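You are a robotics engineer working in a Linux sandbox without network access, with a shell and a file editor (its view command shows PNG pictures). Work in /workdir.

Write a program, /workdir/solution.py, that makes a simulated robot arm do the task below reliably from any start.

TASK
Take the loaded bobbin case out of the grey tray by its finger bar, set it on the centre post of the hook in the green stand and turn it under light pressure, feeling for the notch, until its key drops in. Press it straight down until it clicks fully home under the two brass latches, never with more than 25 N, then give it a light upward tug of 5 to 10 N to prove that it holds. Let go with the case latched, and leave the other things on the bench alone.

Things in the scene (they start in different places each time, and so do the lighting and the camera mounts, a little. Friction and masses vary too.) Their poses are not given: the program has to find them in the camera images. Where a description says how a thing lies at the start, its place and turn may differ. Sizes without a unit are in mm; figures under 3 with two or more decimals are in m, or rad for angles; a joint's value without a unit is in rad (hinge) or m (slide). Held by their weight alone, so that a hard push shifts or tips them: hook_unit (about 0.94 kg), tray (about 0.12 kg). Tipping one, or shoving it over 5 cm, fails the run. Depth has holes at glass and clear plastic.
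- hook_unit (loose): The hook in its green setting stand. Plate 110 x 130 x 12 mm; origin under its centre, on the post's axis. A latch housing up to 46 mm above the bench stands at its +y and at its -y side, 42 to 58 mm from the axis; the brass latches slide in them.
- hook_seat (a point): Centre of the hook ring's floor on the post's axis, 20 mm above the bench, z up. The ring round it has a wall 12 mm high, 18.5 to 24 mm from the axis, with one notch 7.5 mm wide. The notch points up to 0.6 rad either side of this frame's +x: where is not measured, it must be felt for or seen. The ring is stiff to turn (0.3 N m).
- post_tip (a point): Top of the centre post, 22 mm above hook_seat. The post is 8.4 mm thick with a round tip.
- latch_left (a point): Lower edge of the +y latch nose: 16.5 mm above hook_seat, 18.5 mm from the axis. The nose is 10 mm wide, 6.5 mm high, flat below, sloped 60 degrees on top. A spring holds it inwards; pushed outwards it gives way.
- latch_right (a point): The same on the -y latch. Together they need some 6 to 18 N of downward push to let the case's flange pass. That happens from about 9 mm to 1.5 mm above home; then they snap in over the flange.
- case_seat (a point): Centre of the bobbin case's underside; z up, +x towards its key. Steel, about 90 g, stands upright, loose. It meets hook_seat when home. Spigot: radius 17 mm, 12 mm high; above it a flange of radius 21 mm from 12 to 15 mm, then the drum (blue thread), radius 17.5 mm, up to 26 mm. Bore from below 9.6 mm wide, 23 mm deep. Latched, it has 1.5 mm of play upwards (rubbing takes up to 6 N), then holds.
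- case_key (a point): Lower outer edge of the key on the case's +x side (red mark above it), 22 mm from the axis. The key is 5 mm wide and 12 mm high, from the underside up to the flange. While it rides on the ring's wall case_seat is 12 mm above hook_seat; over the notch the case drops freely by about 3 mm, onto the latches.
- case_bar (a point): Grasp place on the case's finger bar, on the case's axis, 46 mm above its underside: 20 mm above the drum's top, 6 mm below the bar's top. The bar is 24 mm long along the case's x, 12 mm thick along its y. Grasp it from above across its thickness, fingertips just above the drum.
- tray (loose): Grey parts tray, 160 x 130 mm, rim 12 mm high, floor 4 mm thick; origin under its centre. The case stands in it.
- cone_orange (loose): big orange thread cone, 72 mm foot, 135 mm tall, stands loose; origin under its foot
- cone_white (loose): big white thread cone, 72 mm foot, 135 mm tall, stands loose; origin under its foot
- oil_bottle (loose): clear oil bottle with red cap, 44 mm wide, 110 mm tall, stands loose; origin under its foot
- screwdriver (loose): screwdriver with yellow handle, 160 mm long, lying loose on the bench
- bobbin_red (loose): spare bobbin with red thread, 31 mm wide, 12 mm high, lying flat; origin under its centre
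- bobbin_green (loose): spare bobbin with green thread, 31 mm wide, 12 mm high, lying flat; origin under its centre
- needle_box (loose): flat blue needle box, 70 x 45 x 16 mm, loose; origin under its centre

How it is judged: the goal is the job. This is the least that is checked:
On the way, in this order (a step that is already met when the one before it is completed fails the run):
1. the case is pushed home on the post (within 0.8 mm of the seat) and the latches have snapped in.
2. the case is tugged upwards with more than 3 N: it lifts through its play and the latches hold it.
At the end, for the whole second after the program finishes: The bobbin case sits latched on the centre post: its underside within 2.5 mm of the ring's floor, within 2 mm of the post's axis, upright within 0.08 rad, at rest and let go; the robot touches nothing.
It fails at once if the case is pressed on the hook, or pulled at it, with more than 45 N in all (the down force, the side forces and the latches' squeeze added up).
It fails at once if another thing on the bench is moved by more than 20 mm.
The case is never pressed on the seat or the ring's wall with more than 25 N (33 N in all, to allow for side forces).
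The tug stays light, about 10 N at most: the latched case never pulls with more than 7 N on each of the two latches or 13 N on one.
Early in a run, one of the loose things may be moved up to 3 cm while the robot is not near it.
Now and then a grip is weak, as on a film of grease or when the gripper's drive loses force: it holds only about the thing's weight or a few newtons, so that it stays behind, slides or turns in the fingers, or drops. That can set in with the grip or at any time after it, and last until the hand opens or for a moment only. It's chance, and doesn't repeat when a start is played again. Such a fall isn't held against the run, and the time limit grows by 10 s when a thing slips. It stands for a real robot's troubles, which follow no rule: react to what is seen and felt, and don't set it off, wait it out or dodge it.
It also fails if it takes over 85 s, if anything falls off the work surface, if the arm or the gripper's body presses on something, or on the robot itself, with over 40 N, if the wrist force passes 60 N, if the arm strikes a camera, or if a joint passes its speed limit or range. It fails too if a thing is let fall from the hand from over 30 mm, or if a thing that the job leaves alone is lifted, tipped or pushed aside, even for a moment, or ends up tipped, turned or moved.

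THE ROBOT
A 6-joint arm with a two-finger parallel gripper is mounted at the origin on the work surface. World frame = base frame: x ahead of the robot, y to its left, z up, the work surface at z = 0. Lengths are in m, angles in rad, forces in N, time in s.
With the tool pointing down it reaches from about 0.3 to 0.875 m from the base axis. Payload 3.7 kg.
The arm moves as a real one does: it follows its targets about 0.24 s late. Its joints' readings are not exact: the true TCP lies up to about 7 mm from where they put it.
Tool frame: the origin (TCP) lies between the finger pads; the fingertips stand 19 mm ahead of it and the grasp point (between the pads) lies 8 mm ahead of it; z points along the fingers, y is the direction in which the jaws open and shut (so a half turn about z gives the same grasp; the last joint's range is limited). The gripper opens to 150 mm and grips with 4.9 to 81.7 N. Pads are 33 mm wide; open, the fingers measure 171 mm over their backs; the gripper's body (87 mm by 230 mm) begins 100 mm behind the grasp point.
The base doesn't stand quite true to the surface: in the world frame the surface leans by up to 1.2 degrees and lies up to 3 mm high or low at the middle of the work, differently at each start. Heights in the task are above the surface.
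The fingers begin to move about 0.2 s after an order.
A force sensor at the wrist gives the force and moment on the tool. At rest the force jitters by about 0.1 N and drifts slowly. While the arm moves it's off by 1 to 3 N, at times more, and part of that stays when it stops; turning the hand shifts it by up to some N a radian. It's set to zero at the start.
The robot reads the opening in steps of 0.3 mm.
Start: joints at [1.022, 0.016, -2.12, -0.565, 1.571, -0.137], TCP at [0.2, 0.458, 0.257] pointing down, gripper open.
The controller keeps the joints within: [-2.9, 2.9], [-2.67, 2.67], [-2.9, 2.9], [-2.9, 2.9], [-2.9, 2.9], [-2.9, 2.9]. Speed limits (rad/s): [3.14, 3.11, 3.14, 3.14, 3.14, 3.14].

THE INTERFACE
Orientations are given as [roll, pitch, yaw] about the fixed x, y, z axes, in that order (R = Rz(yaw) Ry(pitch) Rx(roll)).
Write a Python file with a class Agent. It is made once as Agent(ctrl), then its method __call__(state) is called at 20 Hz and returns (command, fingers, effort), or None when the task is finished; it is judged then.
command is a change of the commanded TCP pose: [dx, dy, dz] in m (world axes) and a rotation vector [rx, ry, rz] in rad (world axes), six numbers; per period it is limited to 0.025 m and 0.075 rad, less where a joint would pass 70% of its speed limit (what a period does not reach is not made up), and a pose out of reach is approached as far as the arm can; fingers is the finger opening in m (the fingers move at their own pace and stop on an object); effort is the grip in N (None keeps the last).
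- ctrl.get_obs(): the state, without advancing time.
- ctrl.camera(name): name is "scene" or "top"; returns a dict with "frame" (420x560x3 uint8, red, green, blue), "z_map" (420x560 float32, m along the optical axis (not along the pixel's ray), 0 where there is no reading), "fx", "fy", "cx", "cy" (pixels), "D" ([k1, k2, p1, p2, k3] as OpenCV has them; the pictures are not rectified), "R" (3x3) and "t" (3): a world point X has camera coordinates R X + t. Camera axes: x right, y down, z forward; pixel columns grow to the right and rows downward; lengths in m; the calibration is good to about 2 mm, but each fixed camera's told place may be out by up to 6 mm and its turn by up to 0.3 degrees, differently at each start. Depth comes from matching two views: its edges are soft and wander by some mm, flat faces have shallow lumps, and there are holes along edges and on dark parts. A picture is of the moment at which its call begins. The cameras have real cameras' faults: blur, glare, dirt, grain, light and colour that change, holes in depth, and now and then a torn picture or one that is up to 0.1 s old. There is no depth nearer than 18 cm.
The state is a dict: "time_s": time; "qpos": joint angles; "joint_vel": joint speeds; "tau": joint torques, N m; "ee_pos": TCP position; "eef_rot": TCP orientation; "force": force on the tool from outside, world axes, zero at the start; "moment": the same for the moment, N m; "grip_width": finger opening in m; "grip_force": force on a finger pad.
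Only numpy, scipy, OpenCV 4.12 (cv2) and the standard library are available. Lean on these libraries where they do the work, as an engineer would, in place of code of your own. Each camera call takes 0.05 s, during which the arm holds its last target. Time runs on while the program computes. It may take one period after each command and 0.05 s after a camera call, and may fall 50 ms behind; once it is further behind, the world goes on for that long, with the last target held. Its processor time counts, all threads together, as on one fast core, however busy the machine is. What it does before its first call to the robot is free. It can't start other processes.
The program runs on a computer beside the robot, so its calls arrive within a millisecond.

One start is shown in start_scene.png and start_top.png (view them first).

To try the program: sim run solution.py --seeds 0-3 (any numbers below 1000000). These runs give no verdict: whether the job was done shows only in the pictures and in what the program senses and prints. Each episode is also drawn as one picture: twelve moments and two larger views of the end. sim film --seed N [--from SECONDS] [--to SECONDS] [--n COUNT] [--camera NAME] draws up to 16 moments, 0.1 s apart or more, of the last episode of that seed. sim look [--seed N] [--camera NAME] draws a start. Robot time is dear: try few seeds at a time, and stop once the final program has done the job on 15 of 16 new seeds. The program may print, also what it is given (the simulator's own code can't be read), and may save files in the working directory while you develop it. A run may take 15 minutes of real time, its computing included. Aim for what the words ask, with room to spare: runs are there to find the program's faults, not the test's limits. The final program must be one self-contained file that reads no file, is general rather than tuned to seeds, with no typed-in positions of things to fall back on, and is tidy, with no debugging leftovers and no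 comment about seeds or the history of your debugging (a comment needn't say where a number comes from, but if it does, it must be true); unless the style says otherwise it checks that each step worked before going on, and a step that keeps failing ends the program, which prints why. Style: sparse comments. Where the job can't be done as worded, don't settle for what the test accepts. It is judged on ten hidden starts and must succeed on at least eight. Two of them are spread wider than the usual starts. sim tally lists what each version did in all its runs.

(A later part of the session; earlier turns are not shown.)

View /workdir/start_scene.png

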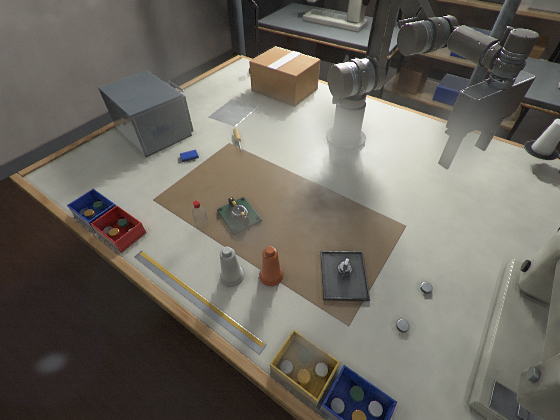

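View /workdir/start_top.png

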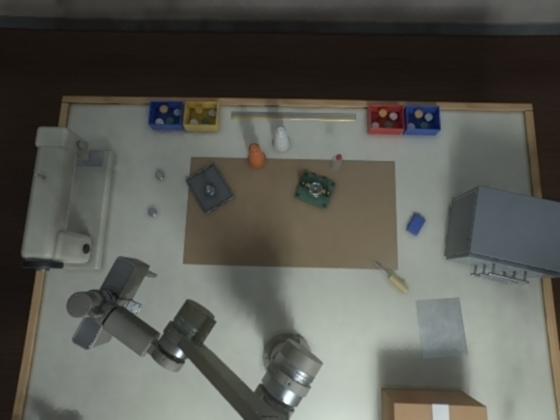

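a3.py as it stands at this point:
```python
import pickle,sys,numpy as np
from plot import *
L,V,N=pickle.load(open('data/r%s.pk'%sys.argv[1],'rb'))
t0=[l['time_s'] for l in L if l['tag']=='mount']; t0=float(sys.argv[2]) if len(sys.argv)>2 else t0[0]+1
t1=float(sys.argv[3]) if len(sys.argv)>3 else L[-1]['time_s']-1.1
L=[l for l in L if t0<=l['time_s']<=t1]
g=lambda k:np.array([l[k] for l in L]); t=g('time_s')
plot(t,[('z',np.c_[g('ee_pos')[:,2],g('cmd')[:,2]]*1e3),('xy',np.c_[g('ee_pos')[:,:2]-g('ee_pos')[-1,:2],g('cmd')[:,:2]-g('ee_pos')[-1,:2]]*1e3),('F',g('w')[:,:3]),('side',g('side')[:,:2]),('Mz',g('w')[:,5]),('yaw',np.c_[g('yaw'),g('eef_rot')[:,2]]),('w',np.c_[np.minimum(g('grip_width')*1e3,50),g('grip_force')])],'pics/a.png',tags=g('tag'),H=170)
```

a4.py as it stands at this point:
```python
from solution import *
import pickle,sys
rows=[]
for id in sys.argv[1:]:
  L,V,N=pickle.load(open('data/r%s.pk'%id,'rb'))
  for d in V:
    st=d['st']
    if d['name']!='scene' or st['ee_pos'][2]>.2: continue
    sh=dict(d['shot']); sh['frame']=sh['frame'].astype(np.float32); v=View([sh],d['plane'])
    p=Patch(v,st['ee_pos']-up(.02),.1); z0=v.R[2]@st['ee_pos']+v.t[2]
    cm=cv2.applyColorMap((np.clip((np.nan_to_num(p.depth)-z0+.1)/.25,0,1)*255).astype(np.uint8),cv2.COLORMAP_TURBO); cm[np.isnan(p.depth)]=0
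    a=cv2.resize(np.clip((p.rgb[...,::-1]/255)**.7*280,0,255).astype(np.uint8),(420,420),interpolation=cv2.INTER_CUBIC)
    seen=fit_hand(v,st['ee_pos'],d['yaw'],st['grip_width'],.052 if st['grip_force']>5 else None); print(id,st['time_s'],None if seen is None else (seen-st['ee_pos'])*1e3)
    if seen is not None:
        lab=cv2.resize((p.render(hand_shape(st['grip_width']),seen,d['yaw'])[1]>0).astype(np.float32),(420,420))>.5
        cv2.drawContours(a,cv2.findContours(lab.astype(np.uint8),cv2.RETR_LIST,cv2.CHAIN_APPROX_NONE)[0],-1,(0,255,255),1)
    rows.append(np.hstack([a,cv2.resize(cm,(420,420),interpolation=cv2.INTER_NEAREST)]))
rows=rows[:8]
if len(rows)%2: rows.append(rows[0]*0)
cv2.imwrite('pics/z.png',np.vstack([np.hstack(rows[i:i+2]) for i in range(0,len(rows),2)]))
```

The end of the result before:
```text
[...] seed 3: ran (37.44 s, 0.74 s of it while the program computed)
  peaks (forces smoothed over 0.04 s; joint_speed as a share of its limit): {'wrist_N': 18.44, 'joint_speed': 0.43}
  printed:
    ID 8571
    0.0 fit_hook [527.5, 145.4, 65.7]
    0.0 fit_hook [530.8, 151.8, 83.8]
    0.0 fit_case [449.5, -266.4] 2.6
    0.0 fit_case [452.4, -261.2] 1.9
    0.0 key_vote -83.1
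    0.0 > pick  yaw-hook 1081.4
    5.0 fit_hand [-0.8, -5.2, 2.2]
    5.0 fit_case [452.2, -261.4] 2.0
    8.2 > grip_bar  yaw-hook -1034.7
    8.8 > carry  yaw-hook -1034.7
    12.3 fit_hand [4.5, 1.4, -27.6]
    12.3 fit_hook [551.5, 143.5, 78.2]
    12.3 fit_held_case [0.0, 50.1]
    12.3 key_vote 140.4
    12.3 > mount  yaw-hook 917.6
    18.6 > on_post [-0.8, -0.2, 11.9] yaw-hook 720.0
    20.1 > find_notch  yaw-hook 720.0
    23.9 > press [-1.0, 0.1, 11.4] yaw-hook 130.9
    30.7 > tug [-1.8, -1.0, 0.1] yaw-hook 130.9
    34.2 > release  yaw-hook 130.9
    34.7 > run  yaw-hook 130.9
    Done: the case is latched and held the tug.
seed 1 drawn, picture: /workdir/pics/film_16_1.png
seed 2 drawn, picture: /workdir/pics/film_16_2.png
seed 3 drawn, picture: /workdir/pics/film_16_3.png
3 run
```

```bash
cd /workdir; python3 a3.py 8051; cp pics/a.png pics/b.png; python3 a3.py 1908 13 54; sed -i "s/st\['grip_width'\],.052/st['grip_width'],.052/" a4.py; python3 a4.py 1908 8051 8571
```

View /workdir/pics/a.png

View /workdir/pics/b.png

View /workdir/pics/z.png

```text
1908 4.9583 [-3.43003508 -9.0207055  -9.44994247]
1908 11.775 [ -0.10714696  -5.62553661 -14.97987138]
8051 4.1083 [-1.14327712 -0.5340705  -0.61918966]
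8051 12.4917 [ -1.59989087  -1.24539821 -40.90704893]
8571 5.0 [-0.8239101  -5.21570407  2.24917902]
8571 12.35 [  3.65673808  -4.41629814 -29.04264447]
```

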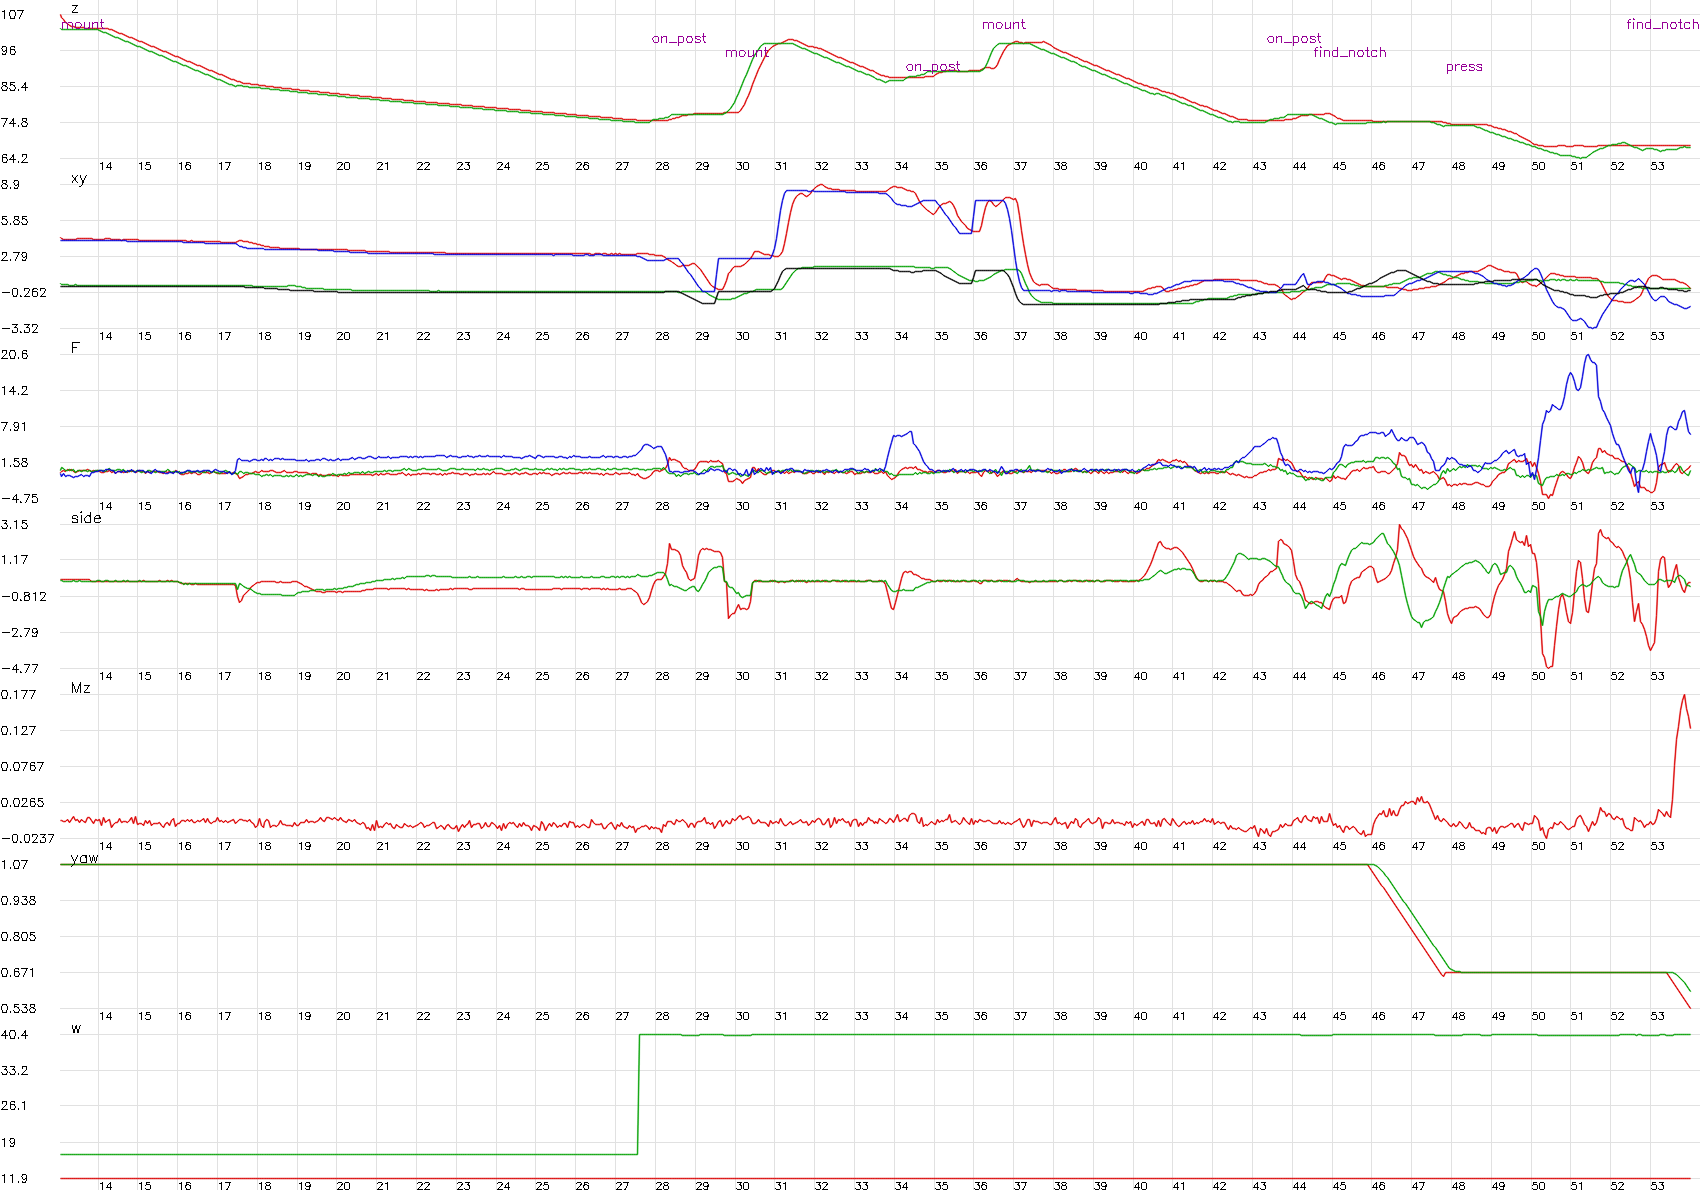

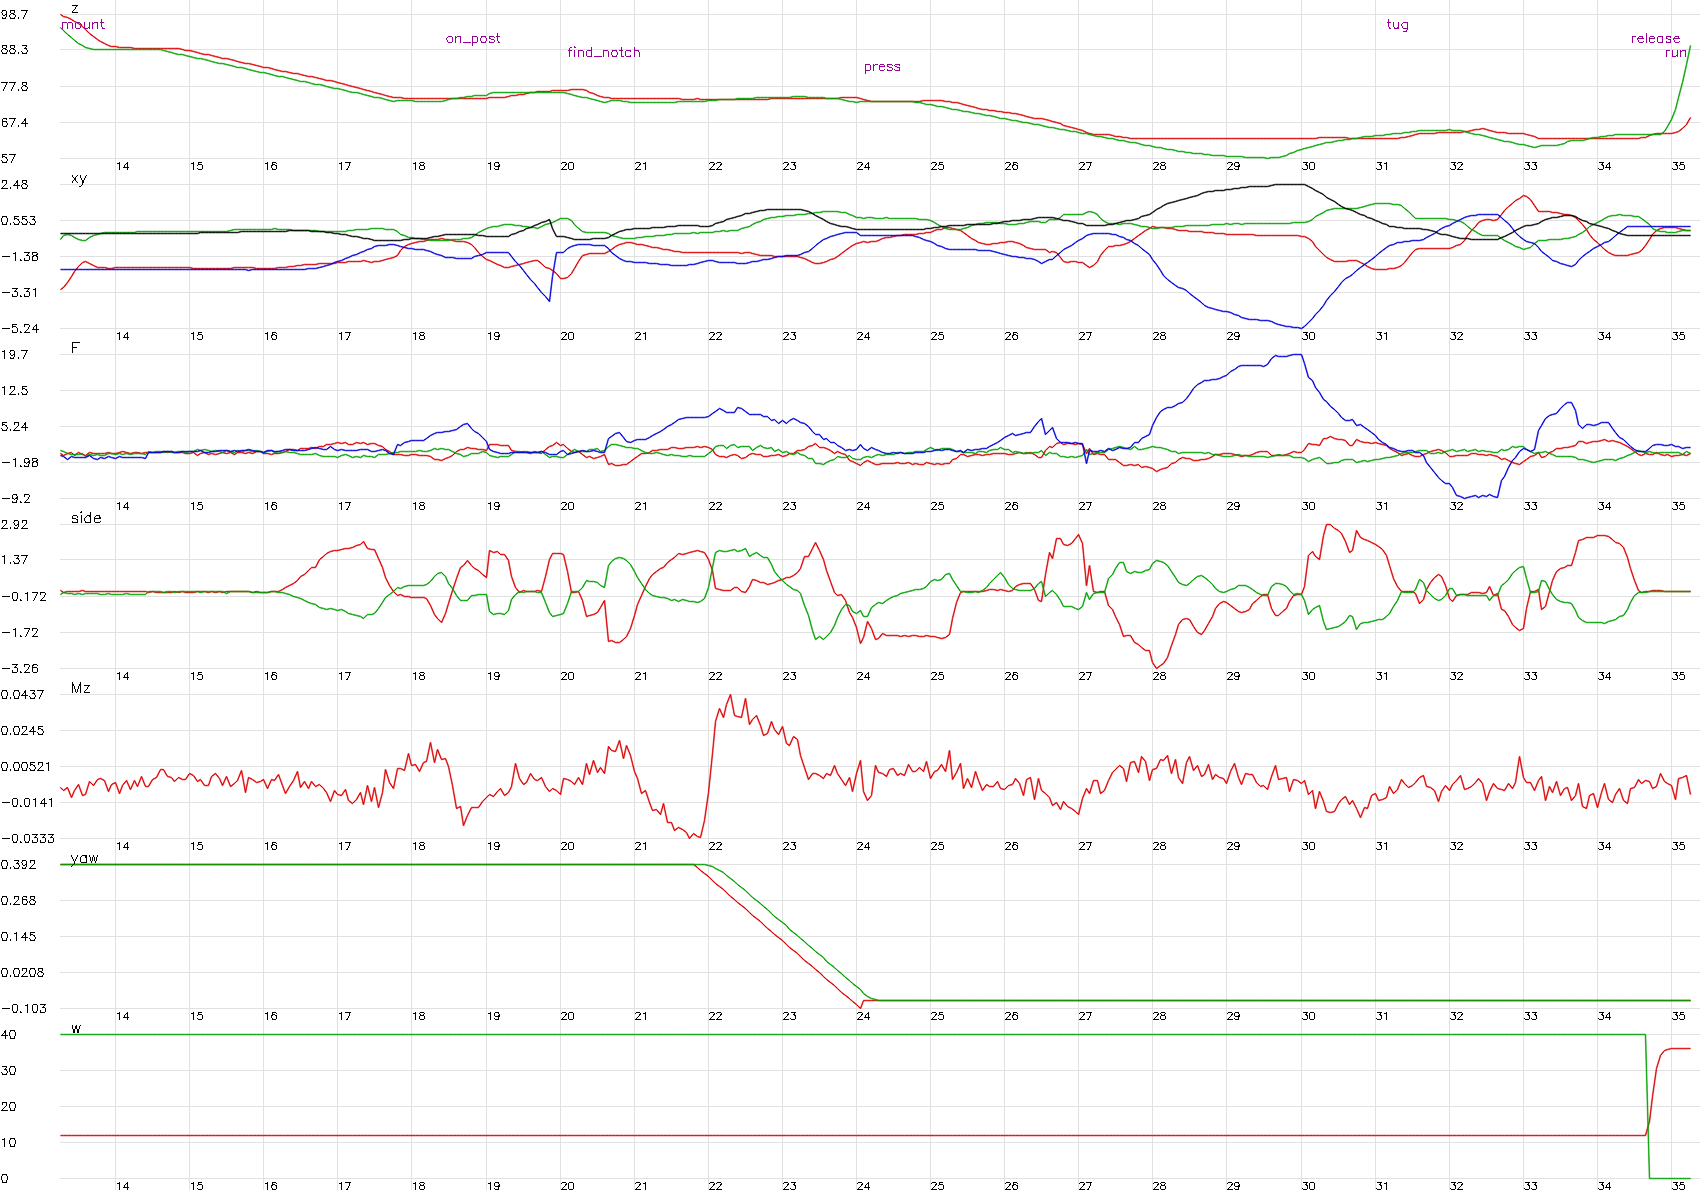

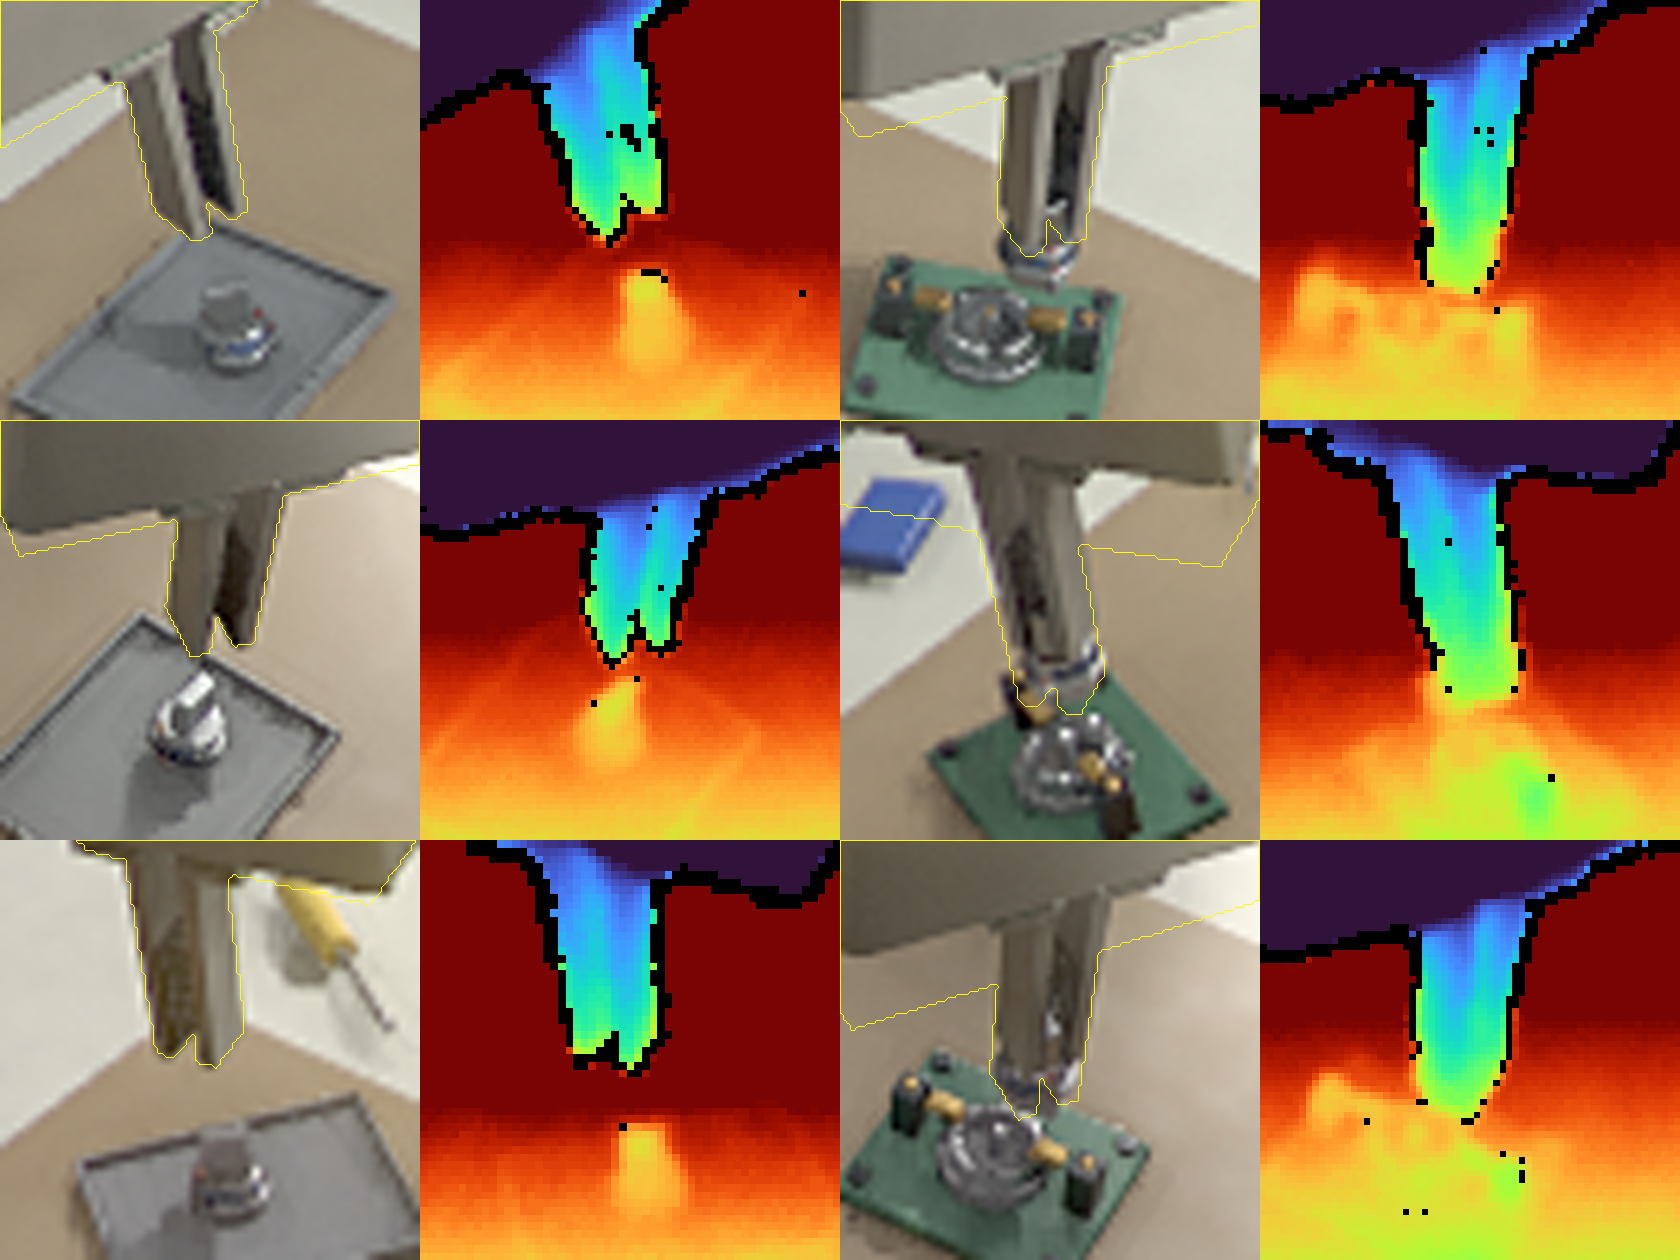

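```bash
cd /workdir; python3 a3.py 1908 47 72; python3 - <<'E'
import pickle,numpy as np
for id in('1908','8845'):
  L,V,N=pickle.load(open('/workdir/data/r%s.pk'%id,'rb')); p=None
  for l in L:
    k=(round(l['grip_force']/3),)
    if k!=p: print(id,round(l['time_s'],2),l['tag'],round(l['grip_force'],1),round(l['grip_width']*1e3,1),l['ee_pos'][2].round(4)); p=k
E
```

View /workdir/pics/a.png

View /workdir/pics/film_16_2.png

```text
1908 0.0 pick 0.0 149.9 0.2572
1908 8.38 grip_bar 31.7 11.9 0.0565
1908 8.43 grip_bar 40.0 11.9 0.0565
1908 8.57 carry 25.5 11.9 0.0565
1908 8.62 carry 17.4 11.9 0.0565
1908 27.59 mount 40.2 11.9 0.0753
8845 0.0 pick 0.0 149.9 0.2573
8845 6.32 grip_bar 30.3 11.9 0.0586
8845 6.37 grip_bar 40.0 11.9 0.0586
8845 11.87 release 0.0 15.8 0.0588
8845 16.47 grip_bar 33.1 11.9 0.0586
8845 16.52 grip_bar 40.0 11.9 0.0585
8845 16.67 carry 30.0 11.9 0.0586
8845 16.72 carry 7.9 11.9 0.0586
8845 16.77 carry 6.4 11.9 0.0585
8845 17.07 carry 0.0 6.9 0.0813
8845 30.25 grip_bar 32.7 11.9 0.0577
8845 30.3 grip_bar 40.0 11.9 0.0577
8845 62.13 release 0.0 15.8 0.0696
```

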